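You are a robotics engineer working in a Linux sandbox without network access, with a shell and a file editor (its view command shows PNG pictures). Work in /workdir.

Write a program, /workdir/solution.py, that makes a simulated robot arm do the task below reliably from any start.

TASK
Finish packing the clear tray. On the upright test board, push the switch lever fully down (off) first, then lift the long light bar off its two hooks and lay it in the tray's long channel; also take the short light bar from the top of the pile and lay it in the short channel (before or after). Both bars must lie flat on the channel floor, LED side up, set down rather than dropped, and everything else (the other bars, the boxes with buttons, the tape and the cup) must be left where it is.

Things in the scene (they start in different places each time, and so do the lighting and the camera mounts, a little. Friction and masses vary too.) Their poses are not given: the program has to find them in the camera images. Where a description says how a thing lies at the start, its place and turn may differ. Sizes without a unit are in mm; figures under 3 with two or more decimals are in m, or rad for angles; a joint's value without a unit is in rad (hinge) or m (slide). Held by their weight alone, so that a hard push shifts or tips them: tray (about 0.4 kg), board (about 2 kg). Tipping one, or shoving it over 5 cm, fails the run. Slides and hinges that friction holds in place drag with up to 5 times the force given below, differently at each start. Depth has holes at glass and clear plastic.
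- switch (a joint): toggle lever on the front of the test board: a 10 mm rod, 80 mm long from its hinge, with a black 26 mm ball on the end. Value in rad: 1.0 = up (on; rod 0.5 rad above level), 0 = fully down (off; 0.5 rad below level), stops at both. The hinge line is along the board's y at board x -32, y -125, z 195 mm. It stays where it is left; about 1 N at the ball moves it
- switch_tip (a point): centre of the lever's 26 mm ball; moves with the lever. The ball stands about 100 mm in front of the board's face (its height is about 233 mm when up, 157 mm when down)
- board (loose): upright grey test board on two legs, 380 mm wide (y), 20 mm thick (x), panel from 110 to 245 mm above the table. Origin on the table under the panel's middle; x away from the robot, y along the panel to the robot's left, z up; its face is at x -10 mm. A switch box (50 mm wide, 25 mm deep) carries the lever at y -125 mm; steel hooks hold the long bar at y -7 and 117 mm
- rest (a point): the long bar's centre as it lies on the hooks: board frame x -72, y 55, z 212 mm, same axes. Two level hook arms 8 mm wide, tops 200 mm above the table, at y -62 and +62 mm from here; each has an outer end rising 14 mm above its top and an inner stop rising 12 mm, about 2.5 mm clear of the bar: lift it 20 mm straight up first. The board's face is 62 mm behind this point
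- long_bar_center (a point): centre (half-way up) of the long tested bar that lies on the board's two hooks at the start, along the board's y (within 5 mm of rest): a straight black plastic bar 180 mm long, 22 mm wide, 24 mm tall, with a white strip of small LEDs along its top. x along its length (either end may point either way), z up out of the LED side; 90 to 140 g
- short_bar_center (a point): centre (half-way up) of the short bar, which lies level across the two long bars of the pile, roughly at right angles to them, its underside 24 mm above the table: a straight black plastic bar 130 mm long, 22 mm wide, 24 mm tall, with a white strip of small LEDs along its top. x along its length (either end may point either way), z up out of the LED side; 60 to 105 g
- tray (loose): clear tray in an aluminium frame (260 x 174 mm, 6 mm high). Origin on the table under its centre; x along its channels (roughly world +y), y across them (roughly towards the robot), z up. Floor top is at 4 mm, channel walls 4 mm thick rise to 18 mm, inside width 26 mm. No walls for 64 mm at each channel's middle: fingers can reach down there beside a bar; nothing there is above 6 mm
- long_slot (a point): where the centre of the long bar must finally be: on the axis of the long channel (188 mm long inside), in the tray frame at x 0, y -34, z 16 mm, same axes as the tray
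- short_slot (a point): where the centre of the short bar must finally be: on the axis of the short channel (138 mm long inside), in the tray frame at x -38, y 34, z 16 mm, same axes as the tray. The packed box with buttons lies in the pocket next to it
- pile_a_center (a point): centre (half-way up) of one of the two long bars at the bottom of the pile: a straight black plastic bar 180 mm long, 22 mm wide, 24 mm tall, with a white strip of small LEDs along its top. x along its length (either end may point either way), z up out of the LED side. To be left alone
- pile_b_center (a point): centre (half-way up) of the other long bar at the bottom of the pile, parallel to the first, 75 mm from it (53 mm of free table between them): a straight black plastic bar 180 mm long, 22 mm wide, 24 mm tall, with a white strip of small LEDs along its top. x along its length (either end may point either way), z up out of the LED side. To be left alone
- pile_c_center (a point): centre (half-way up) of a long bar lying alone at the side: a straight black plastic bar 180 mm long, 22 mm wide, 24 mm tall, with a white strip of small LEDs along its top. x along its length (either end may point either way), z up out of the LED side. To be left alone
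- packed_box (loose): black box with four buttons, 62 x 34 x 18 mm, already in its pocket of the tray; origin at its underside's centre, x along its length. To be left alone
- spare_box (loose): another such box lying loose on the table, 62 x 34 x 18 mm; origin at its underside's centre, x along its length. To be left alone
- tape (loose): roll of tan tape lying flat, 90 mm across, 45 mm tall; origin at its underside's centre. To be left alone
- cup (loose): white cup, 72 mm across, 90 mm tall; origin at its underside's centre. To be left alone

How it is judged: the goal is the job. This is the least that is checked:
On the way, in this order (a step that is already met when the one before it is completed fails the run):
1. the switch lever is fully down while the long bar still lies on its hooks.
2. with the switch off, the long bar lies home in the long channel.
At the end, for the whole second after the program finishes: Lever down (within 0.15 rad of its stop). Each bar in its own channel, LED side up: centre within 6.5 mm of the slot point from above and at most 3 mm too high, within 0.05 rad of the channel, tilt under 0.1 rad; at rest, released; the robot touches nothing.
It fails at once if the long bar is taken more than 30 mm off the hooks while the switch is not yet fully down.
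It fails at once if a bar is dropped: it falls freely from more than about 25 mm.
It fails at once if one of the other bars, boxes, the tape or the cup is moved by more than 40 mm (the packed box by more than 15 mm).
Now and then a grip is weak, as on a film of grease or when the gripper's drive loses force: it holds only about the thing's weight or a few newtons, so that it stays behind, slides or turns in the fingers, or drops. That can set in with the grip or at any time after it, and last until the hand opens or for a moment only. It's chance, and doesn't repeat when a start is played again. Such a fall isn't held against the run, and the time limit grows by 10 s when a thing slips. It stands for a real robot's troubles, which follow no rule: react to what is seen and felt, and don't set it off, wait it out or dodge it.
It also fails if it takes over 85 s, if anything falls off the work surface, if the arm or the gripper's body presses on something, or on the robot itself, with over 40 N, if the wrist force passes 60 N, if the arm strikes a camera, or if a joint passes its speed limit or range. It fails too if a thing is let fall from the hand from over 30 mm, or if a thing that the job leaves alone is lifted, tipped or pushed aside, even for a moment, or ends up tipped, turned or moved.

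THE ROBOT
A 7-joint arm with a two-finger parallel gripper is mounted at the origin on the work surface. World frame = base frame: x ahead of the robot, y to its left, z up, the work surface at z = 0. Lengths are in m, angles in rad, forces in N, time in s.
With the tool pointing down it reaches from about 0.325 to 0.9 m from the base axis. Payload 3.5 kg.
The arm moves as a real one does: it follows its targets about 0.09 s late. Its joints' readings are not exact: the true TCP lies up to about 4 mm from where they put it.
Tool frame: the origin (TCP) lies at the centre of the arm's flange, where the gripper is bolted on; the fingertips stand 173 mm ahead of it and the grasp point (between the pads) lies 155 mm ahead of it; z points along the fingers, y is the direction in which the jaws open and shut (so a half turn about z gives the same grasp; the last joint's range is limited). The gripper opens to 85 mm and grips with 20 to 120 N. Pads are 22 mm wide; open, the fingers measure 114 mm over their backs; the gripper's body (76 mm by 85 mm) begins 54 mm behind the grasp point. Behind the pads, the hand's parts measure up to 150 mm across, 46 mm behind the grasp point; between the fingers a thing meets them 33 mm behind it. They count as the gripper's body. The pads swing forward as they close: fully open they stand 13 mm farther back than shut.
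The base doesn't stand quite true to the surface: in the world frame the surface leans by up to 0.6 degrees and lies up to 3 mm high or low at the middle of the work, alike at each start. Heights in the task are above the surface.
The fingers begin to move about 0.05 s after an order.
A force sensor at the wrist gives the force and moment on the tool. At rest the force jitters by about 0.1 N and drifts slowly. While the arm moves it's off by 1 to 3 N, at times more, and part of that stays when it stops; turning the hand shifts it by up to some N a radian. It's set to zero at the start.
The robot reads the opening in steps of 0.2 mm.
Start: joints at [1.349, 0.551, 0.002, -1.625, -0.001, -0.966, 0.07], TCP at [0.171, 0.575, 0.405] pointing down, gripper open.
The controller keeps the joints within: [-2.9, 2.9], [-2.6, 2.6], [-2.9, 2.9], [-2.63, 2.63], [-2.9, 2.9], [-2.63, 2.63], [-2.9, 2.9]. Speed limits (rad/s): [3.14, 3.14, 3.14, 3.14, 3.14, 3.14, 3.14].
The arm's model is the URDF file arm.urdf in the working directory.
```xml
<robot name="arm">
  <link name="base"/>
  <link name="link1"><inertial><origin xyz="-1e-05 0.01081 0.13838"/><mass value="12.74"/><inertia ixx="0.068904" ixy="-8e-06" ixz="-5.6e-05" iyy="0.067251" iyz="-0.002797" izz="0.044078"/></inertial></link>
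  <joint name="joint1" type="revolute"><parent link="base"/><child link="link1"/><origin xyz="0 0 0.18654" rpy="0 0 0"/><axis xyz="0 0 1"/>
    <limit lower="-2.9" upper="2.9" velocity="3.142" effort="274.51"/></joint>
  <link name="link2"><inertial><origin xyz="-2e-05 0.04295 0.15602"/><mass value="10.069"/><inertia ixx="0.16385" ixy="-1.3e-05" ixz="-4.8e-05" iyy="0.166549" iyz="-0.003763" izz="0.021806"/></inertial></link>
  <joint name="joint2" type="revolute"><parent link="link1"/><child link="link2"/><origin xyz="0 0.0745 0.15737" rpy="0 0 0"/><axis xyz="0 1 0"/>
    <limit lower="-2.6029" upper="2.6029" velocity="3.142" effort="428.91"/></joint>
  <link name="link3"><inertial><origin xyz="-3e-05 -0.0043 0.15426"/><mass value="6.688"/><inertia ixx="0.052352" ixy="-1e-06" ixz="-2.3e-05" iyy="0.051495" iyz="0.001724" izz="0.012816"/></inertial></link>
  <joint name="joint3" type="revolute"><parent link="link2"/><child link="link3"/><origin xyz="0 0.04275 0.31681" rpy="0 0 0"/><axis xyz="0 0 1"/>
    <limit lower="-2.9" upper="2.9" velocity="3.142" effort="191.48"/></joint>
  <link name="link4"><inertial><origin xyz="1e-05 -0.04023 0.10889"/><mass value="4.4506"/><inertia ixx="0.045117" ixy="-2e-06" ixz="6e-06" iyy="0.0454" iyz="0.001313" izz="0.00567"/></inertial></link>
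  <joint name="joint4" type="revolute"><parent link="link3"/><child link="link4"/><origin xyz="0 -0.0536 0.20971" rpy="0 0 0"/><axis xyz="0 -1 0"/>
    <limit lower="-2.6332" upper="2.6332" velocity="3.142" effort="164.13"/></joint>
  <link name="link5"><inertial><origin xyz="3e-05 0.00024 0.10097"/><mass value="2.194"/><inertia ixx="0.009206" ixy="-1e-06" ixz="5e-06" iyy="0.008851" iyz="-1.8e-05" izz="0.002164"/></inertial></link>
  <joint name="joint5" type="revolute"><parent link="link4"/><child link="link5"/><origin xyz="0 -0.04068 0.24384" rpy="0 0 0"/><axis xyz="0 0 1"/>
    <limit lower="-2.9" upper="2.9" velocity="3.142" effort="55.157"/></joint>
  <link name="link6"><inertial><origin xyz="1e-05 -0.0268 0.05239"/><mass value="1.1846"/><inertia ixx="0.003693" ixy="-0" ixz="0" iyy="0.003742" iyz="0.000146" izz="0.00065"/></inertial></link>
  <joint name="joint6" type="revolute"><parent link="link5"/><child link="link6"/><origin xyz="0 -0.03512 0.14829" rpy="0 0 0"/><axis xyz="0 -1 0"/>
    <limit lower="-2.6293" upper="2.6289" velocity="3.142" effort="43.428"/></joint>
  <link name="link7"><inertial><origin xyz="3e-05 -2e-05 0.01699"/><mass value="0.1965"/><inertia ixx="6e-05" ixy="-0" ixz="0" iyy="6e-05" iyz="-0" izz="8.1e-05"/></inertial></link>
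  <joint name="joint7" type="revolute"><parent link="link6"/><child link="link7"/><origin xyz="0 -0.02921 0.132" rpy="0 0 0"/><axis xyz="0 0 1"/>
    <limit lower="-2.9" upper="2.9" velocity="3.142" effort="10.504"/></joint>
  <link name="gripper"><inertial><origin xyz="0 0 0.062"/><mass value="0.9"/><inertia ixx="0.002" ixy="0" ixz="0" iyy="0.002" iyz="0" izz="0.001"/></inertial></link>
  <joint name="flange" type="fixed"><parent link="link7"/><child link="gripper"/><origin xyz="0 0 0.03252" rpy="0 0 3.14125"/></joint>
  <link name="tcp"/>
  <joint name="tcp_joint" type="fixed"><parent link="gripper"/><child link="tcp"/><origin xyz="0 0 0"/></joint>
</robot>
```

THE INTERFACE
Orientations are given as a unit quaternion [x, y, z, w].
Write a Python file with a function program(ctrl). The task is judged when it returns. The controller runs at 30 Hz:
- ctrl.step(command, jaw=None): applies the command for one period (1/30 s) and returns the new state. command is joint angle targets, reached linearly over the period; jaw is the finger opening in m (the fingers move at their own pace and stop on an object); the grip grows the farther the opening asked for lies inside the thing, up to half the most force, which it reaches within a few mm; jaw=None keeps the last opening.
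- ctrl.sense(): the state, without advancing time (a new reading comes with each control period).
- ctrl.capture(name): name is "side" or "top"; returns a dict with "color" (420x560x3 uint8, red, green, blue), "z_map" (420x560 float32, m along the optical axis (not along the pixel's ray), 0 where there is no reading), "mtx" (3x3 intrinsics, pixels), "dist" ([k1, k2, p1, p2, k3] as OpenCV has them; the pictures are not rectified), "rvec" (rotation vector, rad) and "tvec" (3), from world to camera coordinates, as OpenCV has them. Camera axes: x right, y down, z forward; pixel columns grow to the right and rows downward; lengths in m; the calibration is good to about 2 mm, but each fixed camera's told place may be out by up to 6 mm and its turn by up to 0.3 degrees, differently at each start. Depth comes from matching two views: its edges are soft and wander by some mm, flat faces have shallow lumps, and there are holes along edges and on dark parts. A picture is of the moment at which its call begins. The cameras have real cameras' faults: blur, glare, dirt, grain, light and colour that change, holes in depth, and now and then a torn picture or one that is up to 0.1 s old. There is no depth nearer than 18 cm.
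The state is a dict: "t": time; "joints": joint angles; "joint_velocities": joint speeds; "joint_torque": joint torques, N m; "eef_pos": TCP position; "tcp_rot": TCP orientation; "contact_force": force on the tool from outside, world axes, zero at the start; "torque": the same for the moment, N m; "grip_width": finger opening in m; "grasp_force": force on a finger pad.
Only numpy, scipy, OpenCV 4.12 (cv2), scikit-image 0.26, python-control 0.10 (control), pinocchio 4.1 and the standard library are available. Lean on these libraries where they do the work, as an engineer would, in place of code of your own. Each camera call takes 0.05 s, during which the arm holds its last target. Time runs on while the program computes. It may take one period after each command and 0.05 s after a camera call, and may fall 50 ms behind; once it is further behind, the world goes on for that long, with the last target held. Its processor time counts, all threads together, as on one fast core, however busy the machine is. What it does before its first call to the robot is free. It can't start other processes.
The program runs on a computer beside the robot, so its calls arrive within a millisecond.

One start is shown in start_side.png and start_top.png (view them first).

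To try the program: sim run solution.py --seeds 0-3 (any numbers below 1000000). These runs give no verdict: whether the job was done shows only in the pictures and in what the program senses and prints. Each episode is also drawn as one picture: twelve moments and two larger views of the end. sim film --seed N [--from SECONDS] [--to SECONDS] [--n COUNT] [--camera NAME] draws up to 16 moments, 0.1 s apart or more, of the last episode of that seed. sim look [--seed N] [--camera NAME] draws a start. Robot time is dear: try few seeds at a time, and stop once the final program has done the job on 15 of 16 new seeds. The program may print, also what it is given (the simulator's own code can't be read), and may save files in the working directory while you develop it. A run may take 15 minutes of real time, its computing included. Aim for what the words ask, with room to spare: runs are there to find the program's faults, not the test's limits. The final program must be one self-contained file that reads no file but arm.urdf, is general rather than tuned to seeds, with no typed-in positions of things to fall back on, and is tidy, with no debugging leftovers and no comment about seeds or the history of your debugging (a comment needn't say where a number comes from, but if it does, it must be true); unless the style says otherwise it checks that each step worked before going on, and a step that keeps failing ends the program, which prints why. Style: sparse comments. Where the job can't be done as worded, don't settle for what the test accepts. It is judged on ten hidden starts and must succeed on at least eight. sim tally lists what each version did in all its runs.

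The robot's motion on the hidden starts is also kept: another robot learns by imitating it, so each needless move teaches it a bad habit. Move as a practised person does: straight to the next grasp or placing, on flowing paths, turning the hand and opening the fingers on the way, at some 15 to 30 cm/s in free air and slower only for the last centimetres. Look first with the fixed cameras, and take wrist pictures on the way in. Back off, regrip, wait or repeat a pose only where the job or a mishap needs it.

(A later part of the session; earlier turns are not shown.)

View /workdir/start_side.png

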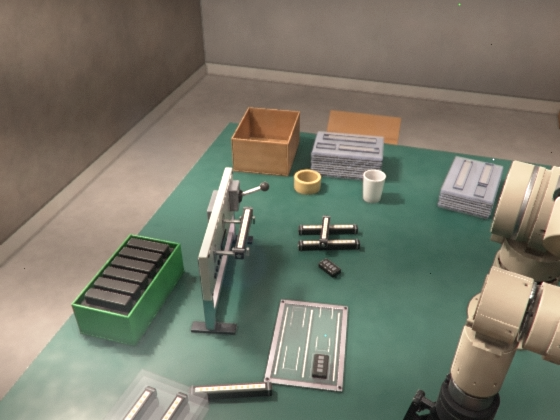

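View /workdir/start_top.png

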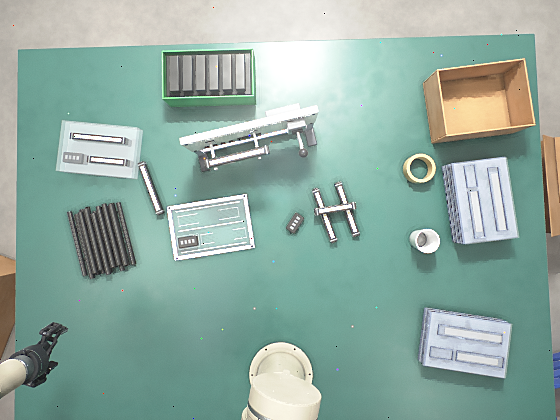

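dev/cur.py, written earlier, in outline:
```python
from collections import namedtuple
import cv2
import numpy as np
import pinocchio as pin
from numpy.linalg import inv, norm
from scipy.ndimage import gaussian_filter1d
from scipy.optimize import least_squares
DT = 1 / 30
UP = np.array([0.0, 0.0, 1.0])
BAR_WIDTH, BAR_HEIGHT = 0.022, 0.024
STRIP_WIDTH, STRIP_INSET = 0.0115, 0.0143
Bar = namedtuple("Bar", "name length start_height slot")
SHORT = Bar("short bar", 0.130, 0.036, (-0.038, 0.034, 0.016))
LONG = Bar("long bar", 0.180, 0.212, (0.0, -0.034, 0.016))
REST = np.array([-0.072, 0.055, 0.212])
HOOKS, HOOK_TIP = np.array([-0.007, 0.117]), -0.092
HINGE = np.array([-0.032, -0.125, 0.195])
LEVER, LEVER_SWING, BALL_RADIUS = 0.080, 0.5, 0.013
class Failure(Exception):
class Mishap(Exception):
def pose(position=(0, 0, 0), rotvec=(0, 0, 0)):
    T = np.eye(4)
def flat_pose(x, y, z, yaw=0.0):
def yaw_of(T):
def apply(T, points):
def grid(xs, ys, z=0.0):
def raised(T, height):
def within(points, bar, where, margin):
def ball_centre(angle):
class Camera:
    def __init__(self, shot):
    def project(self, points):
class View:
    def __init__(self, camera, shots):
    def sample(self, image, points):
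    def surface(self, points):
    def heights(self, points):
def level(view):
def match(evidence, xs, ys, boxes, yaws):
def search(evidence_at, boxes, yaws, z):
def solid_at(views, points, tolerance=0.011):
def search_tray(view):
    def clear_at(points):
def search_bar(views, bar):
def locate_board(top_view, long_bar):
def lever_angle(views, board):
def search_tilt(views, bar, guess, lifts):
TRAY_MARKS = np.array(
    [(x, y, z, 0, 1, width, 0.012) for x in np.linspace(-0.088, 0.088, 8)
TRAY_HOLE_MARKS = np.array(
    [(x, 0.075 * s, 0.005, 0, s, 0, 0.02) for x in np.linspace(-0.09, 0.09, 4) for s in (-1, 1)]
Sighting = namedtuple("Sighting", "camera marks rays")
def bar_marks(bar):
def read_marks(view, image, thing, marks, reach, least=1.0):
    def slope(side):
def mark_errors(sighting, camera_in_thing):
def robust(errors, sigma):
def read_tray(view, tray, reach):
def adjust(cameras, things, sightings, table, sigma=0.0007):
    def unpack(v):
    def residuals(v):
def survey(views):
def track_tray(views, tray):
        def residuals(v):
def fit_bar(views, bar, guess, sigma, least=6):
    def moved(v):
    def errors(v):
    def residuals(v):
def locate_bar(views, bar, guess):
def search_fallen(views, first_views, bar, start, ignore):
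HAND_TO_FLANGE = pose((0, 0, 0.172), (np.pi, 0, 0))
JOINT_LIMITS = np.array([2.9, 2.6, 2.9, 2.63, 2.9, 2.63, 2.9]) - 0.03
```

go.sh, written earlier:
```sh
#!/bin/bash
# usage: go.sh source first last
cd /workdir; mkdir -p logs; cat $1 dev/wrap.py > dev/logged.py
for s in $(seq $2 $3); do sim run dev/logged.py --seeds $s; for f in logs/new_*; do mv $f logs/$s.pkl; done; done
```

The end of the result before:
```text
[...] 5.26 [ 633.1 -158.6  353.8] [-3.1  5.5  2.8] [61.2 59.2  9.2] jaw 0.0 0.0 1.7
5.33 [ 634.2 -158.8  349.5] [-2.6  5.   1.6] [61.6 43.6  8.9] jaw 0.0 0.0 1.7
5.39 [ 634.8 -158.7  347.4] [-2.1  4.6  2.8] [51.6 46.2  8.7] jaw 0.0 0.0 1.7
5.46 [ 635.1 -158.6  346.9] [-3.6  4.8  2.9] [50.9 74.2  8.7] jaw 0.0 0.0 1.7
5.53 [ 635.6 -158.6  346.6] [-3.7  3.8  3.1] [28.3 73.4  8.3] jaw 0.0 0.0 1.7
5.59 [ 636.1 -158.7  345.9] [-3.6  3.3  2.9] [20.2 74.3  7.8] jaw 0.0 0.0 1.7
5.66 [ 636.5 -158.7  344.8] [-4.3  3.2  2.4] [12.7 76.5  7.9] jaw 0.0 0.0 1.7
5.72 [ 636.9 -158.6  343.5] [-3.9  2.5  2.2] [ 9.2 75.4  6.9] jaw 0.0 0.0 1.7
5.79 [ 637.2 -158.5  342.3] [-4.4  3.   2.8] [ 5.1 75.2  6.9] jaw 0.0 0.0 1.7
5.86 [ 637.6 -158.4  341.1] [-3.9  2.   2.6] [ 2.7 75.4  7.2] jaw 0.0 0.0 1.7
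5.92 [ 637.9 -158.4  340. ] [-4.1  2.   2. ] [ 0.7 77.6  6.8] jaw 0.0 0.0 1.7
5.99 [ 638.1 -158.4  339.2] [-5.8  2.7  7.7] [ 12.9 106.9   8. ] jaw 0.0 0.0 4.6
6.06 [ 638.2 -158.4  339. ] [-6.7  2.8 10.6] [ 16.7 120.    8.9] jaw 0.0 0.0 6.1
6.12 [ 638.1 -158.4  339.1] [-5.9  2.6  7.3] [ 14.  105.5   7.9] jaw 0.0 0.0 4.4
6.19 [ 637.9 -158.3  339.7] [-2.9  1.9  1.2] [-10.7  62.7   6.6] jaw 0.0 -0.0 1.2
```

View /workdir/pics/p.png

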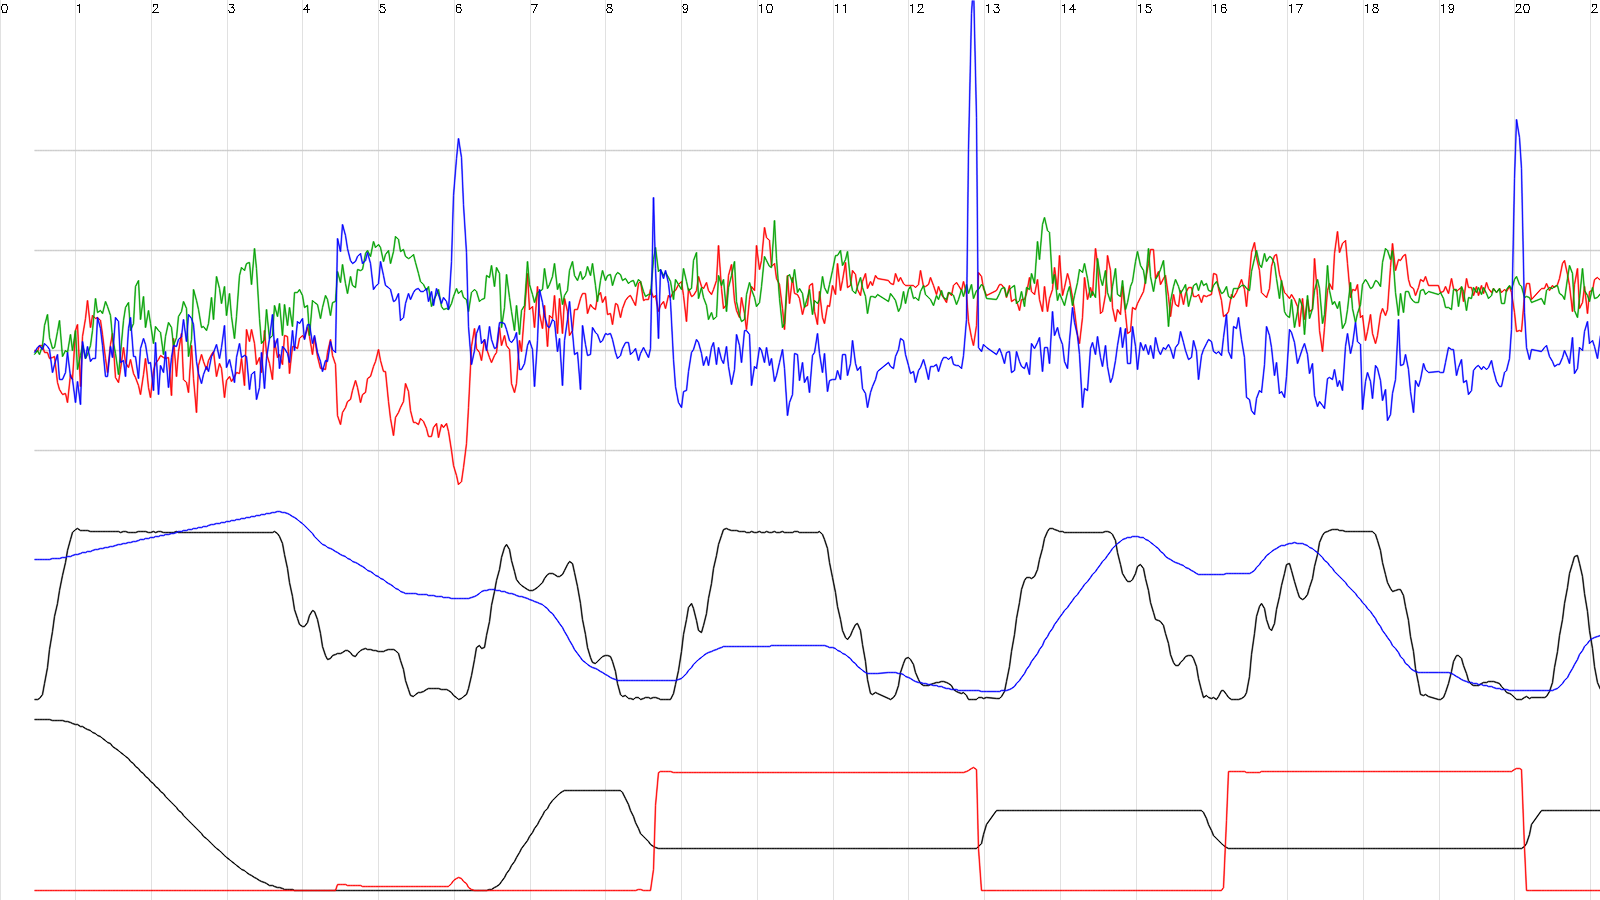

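```bash
cd /workdir; cat > dev/drop.sh <<'E'
#!/bin/bash
# drop.sh seed which-grip delay
cd /workdir; cat dev/cur.py > dev/dropper.py; cat >> dev/dropper.py <<X


class _Drop:
    def __init__(s, c): s.c = c; s.n = 0; s.t0 = None; s.prev = 1; s.t = 0
    def sense(s): return s.c.sense()
    def capture(s, n): return s.c.capture(n)
    def step(s, q, jaw=None):
        if jaw == SHUT and s.prev != SHUT and s.prev < 0.014 and s.prev > SHUT:
            s.n += 1
            if s.n == $2: s.t0 = s.t + $3
        s.prev = jaw
        if s.t0 and s.t0 < s.t < s.t0 + 0.3: jaw = 0.0232
        r = s.c.step(q, jaw); s.t = r["t"]; return r
_p0 = program
def program(ctrl): _p0(_Drop(ctrl))
X
dev/go.sh dev/dropper.py $1 $1
E
chmod +x dev/drop.sh; (dev/drop.sh 30 2 0.8; dev/drop.sh 31 2 1.3; dev/drop.sh 32 1 0.7; dev/drop.sh 33 1 1.5) | grep -v -e printed -e '1 run' -e 'DBG home' -e 'DBG lever -0.5' -e placed | cut -c1-170 | sed 's/(forces.*limit)//'
```

```text
seed 30: ran (30.28 s, 0.45 s of it while the program computed)
  peaks : {'wrist_N': 10.93, 'joint_speed': 0.55}
    DBG switch True 0.5 5.825
    DBG grip 0.020592 59.05847132205963 8.4583 [ 0.  0. -3.]
    DBG seen [ 0.56  0.06 -0.28] [ -0.   -12.03  11.16] 10.625
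    DBG nudged [-0.16 -0.04 -0.13]
    DBG grip 0.020592 59.44355070590973 15.025 [ 0.  0. -3.]
    long bar: it slipped out of the fingers 16.3583
    DBG grip 0.020592 59.22152101993561 22.9833 [-0.  0. -3.]
    DBG seen [-0.04  1.08  2.3 ] [-0.   17.66 20.79] 24.8167
    the long bar met the channel's rim: trying again
    DBG seen [0.05 0.57 0.45] [-0.    6.24  7.24] 25.9167
    the long bar met the channel's rim: trying again
    DBG seen [-0.83 -0.25 -1.14] [-0.    2.11 -4.37] 26.95
    the long bar met the channel's rim: trying again
    DBG seen [0.32 0.05 0.66] [-0.    7.65  1.74] 28.05
    the long bar met the channel's rim: trying again
    stopped: the long bar won't go into its channel
seed 30 drawn, picture: /workdir/pics/film_28_30.png
seed 31: ran (23.74 s, 0.47 s of it while the program computed)
  peaks : {'wrist_N': 10.65, 'joint_speed': 0.58}
    DBG switch True 1.4 5.8667
    DBG grip 0.020592 59.08389151096344 8.5 [ 0.  0. -3.]
    weak grip on the short bar: gripping again 8.7
    DBG grip 0.020592 59.03564393520355 9.6333 [ 0.  0. -3.]
    short bar: it slipped out of the fingers 11.5
    DBG grip 0.023503999999999997 57.57664322387427 17.375 [ 0.   1.2 -3. ]
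    the tray has moved
    the short bar is hard to see in the hand
    the short bar is hard to see in the hand
    DBG seen [ 0. -0. -0.] [-0. -0. -0.] 19.175
    the short bar met the channel's rim: trying again
    the short bar is hard to see in the hand
    DBG seen [ 0. -0.  0.] [-0.  0.  0.] 20.3083
    the short bar met the channel's rim: trying again
    the short bar is hard to see in the hand
    DBG seen [ 0. -0.  0.] [-0.  0. -0.] 21.4417
    the short bar met the channel's rim: trying again
    stopped: the short bar won't go into its channel
seed 31 drawn, picture: /workdir/pics/film_29_31.png
seed 32: ran (28.24 s, 0.54 s of it while the program computed)
  peaks : {'wrist_N': 11.28, 'joint_speed': 0.52}
    DBG switch True 0.8 5.7167
    DBG grip 0.020592 59.1831636428833 8.5833 [ 0.  0. -3.]
    short bar: it slipped out of the fingers 9.8167
    DBG grip 0.020592 59.28173840045929 15.775 [ 0.  0. -3.]
    DBG seen [ 0.57 -1.92  1.43] [-0.   -3.9   0.46] 17.9417
    DBG nudged [-0.02 -0.01 -0.06]
    DBG grip 0.020384 59.55886960029602 22.175 [-0.  0. -3.]
    DBG seen [1.04 0.22 0.28] [ 0.    6.23 -0.68] 24.475
    DBG final [array([ 0.39, -0.05,  0.64]), array([-0.11, -0.38,  0.06])] -0.5
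    done: the switch is off and both bars are in the tray
seed 32 drawn, picture: /workdir/pics/film_30_32.png
seed 33: ran (14.19 s, 0.46 s of it while the program computed)
  peaks : {'wrist_N': 10.65, 'joint_speed': 0.66}
    DBG switch True 2.2 5.5417
    DBG grip 0.020592 59.22166407108307 8.375 [ 0.  -0.6 -3. ]
    short bar: it slipped out of the fingers 10.4083
    stopped: the short bar has fallen over and its LED side isn't up
seed 33 drawn, picture: /workdir/pics/film_31_33.png
```

```bash
cd /workdir; cat > dev/sh.py <<'E'
import sys,pickle,numpy as np,cv2
rows=[]
for sd in sys.argv[1:]:
    sd,*ks=sd.split(':');_,S=pickle.load(open(f'logs/{sd}.pkl','rb'));print(sd,[(k//2,round(S[k][1]['t'],1)) for k in range(0,len(S),2)])
    r=[]
    for k in ks:
        k=int(k)*2
        for i,(x,y) in enumerate(((160,130),(200,220))):r.append(cv2.resize(S[k+i][2]['color'][y:y+150,x:x+160,::-1] if i==0 else S[k+i][2]['color'][y+20:y+170,x+20:x+180,::-1],None,fx=3,fy=3,interpolation=cv2.INTER_CUBIC))
    rows.append(np.hstack(r))
cv2.imwrite('pics/z.png',np.vstack(rows))
E
python dev/sh.py 30:5:6 31:3:5 32:2:3 33:2:3; python dev/pl.py 30 24.8 25.6; grep -n "" /dev/null
```

View /workdir/pics/z.png

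```text
30 [(0, 0.0), (1, 0.1), (2, 10.6), (3, 12.0), (4, 16.8), (5, 18.7), (6, 24.8), (7, 25.9), (8, 26.9), (9, 28.1)]
31 [(0, 0.0), (1, 0.1), (2, 11.9), (3, 13.7), (4, 18.8), (5, 18.9), (6, 19.2), (7, 20.3), (8, 21.4)]
32 [(0, 0.0), (1, 0.1), (2, 10.2), (3, 11.9), (4, 17.9), (5, 19.2), (6, 24.5), (7, 25.9), (8, 26.8)]
33 [(0, 0.0), (1, 0.1), (2, 10.8), (3, 12.5)]
24.82 [521.9 194.3 215. ] [-0.6 -0.5 -0.8] [ 3.5 -2.1  2.6] jaw 10.0 20.6 58.9
24.95 [522.1 194.3 215.9] [-0.3 -0.9 -0.9] [ 2.4 -2.   1.8] jaw 10.0 20.6 58.9
24.98 [522.1 194.3 215.9] [-0.7 -0.6 -1.1] [1.5 0.2 2.4] jaw 10.0 20.6 58.9
25.02 [522.1 194.4 215.8] [-0.9 -0.5 -1.3] [1.4 1.5 1.9] jaw 10.0 20.6 58.9
25.05 [522.3 194.4 215.7] [-0.9 -0.1 -1.2] [1.3 1.5 2.5] jaw 10.0 20.6 58.9
25.08 [522.5 194.5 215.3] [-0.6 -0.6 -0.5] [ 0.3 -1.7  2.3] jaw 10.0 20.6 58.9
25.12 [522.6 194.8 214.3] [-0.8 -0.2 -0.5] [ 1.5 -4.   2. ] jaw 10.0 20.6 58.9
25.15 [522.6 194.9 212.4] [-0.9 -0.2  0.2] [ 3.8 -2.9  2.5] jaw 10.0 20.6 58.9
25.18 [522.4 194.8 210. ] [-1.1 -0.8 -1.4] [ 3.2 -0.6  1.9] jaw 10.0 20.6 58.9
25.22 [522.2 194.4 207.5] [-0.8  0.4 -1.5] [2.5 2.3 1.8] jaw 10.0 20.6 58.9
25.25 [522.2 193.9 205.1] [-0.6  0.2 -1.6] [1.2 1.  2.1] jaw 10.0 20.6 58.8
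25.28 [522.3 193.3 202.8] [ 0.2 -0.9 -1.1] [-0.2 -0.1  2.3] jaw 10.0 20.6 58.8
25.32 [522.4 192.8 200.7] [ 0.  -0.  -0.9] [ 0.8 -0.6  1.9] jaw 10.0 20.6 58.8
25.35 [522.4 192.5 199. ] [-0.7  0.3 -1.1] [-0.9 -0.3  1.9] jaw 10.0 20.6 58.8
25.38 [522.5 192.2 197.8] [-1.6  1.9  3.8] [-21.9   5.6  -0.4] jaw 10.0 20.6 59.5
25.42 [522.7 192.2 197.2] [-2.1  1.8 10.4] [-43.   27.2  -6.2] jaw 10.0 20.6 60.5
25.45 [522.8 192.2 197.1] [-3.5  1.1 12.1] [-48.1  53.4  -5.1] jaw 10.0 20.6 60.8
25.48 [522.8 192.2 197.2] [-1.7 -0.1  7.3] [-62.7  18.7  -4.8] jaw 10.0 20.6 60.1
25.52 [522.8 192.2 197.4] [-1.3 -0.3  6. ] [-64.9   8.2  -3.6] jaw 10.0 20.6 60.0
25.55 [522.8 192.1 197.7] [-0.9  0.   4.4] [-39.2   1.8  -0.1] jaw 10.0 20.6 59.8
25.58 [522.7 192.  198.4] [ 0.1 -0.8  0.5] [-34.  -13.1   5.4] jaw 10.0 20.6 59.3
```

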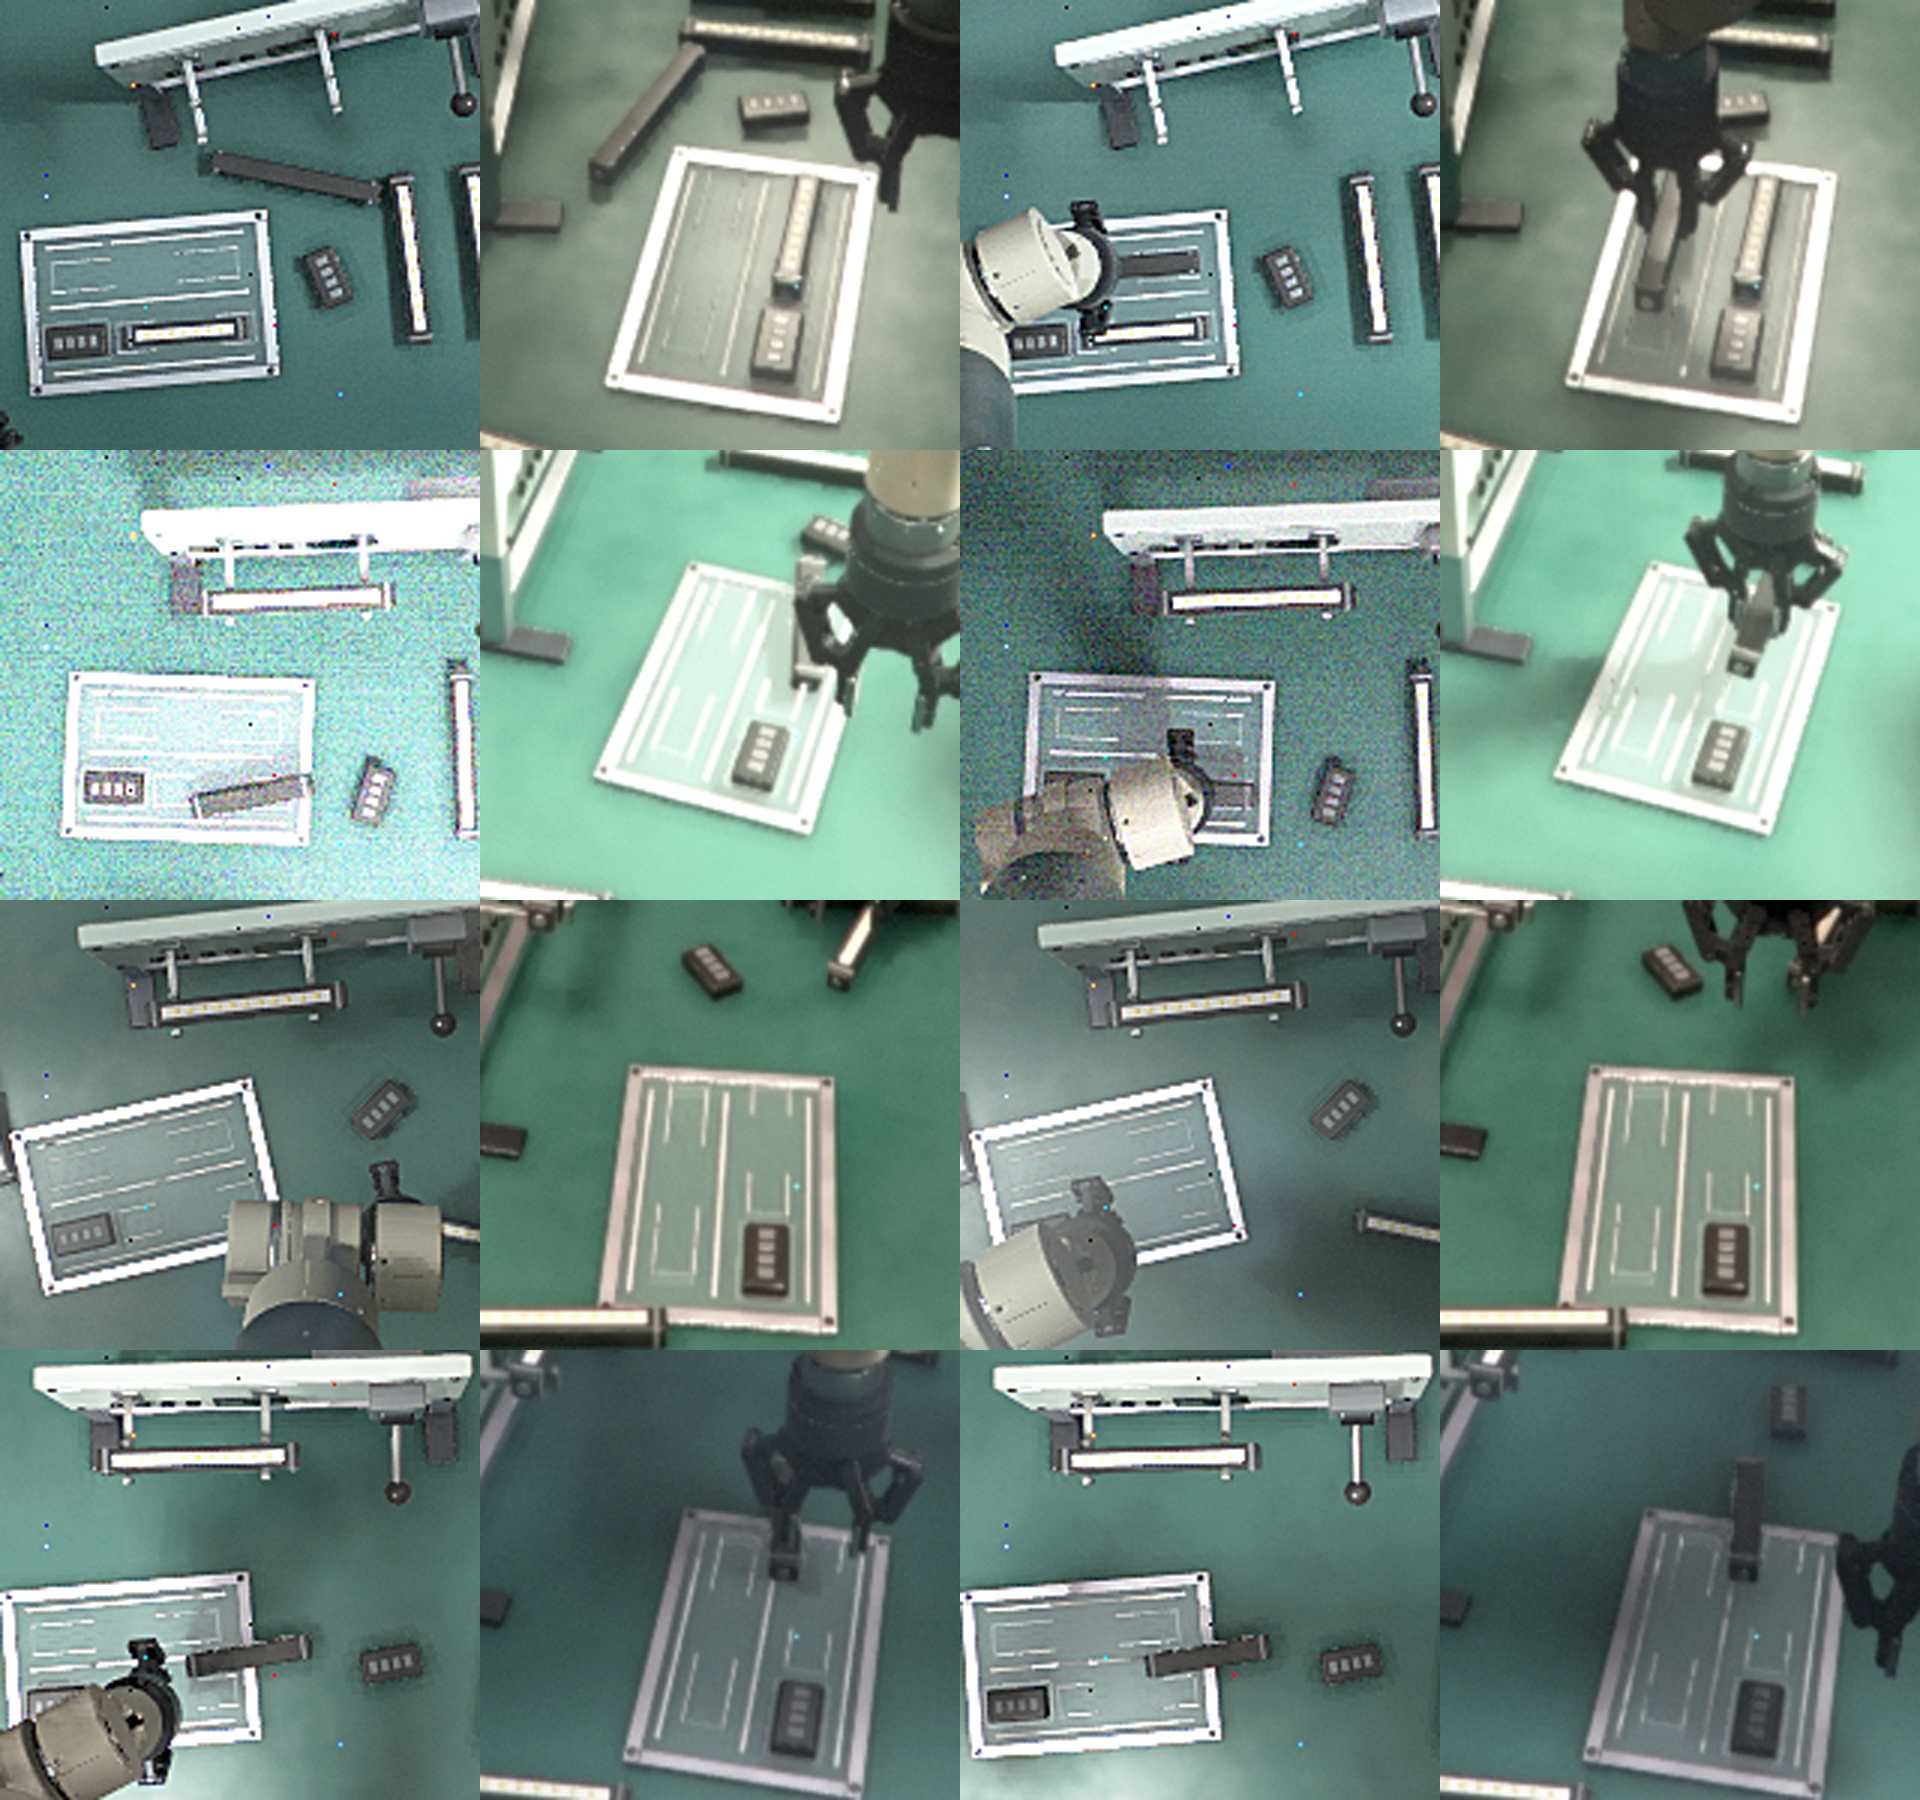

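```bash
cd /workdir; cat > dev/led.py <<'E'
import sys,pickle;sys.path.insert(0,'dev')
import cur;from cur import *
np.set_printoptions(precision=2,suppress=True,linewidth=220)
def con(v,bar,T):
    g=v.sample(v.grey,apply(T,grid(np.linspace(-.33,.33,25)*bar.length,np.arange(-.012,.0121,.001),.012)))
    p=np.median(g,axis=1);c=p[9:16].mean();d=max(p[:7].min(),p[18:].min())
    return f'{c:.0f}/{d:.0f}={c/d:.2f}'
for sd in '1 8 9 10 11 20 21 22 23 24 25 26 27 30 31 32 33 s6 s5 s2 s4'.split():
    if sd[0]=='s':
        d=pickle.load(open(f'data/{sd}.pkl','rb'));shots=[(n,0,d[n][k]) for k in(0,1) for n in('top','side')]
    else:_,shots=pickle.load(open(f'logs/{sd}.pkl','rb'))
    V=[View(Camera(shots[i][2]),[shots[i][2],shots[i+2][2]]) for i in(0,1)]
    table,th=survey(V)
    print(sd,[con(v,b,th[b]) for v in V for b in(SHORT,LONG)])
    if sd in('30','31','32','33'):
        k,bar={'30':(5,LONG),'31':(3,SHORT),'32':(3,SHORT),'33':(3,SHORT)}[sd]
        W=[View(V[i].camera,[shots[2*k+i][2]]) for i in(0,1)]
        oth=th[LONG] if bar is SHORT else th['tray']@pose(SHORT.slot)
        r=search_fallen(W,V,bar,th[bar],lambda p:within(p,LONG if bar is SHORT else SHORT,oth,.007)|(p[:,2]>.1))
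        print('   fallen',r[:3,3],r[:3,0],[con(v,bar,r) for v in W])
E
python dev/led.py
```

```text
1 ['248/78=3.16', '254/92=2.76', '226/83=2.73', '247/116=2.14']
8 ['216/73=2.98', '194/37=5.24', '237/97=2.43', '234/94=2.50']
9 ['255/123=2.07', '255/134=1.90', '219/77=2.83', '229/82=2.79']
10 ['246/57=4.32', '253/83=3.05', '181/61=2.95', '236/86=2.73']
11 ['255/225=1.14', '255/209=1.22', '255/127=2.00', '252/133=1.89']
20 ['252/109=2.31', '255/95=2.69', '217/77=2.83', '213/61=3.52']
21 ['249/64=3.89', '253/114=2.22', '129/45=2.84', '155/39=3.99']
22 ['249/57=4.35', '255/67=3.78', '237/71=3.32', '248/89=2.80']
23 ['250/81=3.10', '250/83=3.02', '244/94=2.61', '252/89=2.84']
24 ['239/45=5.28', '249/51=4.91', '188/68=2.77', '214/67=3.19']
25 ['252/91=2.76', '252/108=2.33', '215/100=2.15', '237/83=2.87']
26 ['254/99=2.57', '255/102=2.50', '255/133=1.92', '255/151=1.69']
27 ['253/99=2.57', '254/86=2.95', '246/102=2.41', '250/145=1.73']
30 ['251/54=4.65', '248/64=3.87', '223/105=2.13', '223/91=2.44']
   fallen [0.62 0.04 0.01] [0.25 0.97 0.  ] ['77/64=1.21', '124/116=1.07']
31 ['253/115=2.20', '253/91=2.80', '255/180=1.41', '255/164=1.55']
   fallen [0.44 0.06 0.02] [-0.22  0.96 -0.15] ['161/150=1.07', '80/123=0.65']
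32 ['177/47=3.78', '205/72=2.83', '230/69=3.35', '242/98=2.46']
   fallen [ 0.42 -0.13  0.03] [ 0.19  0.96 -0.2 ] ['141/45=3.12', '103/47=2.21']
33 ['242/54=4.49', '250/75=3.35', '217/92=2.36', '234/72=3.24']
   fallen [0.44 0.1  0.02] [-0.17  0.99  0.  ] ['73/60=1.23', '53/53=1.00']
s6 ['253/88=2.88', '254/104=2.44', '127/38=3.29', '131/32=4.14']
s5 ['254/117=2.18', '253/100=2.54', '213/66=3.22', '220/88=2.50']
s2 ['250/60=4.15', '254/71=3.59', '221/78=2.82', '246/71=3.46']
s4 ['255/78=3.25', '255/88=2.91', '254/119=2.13', '255/141=1.81']
```

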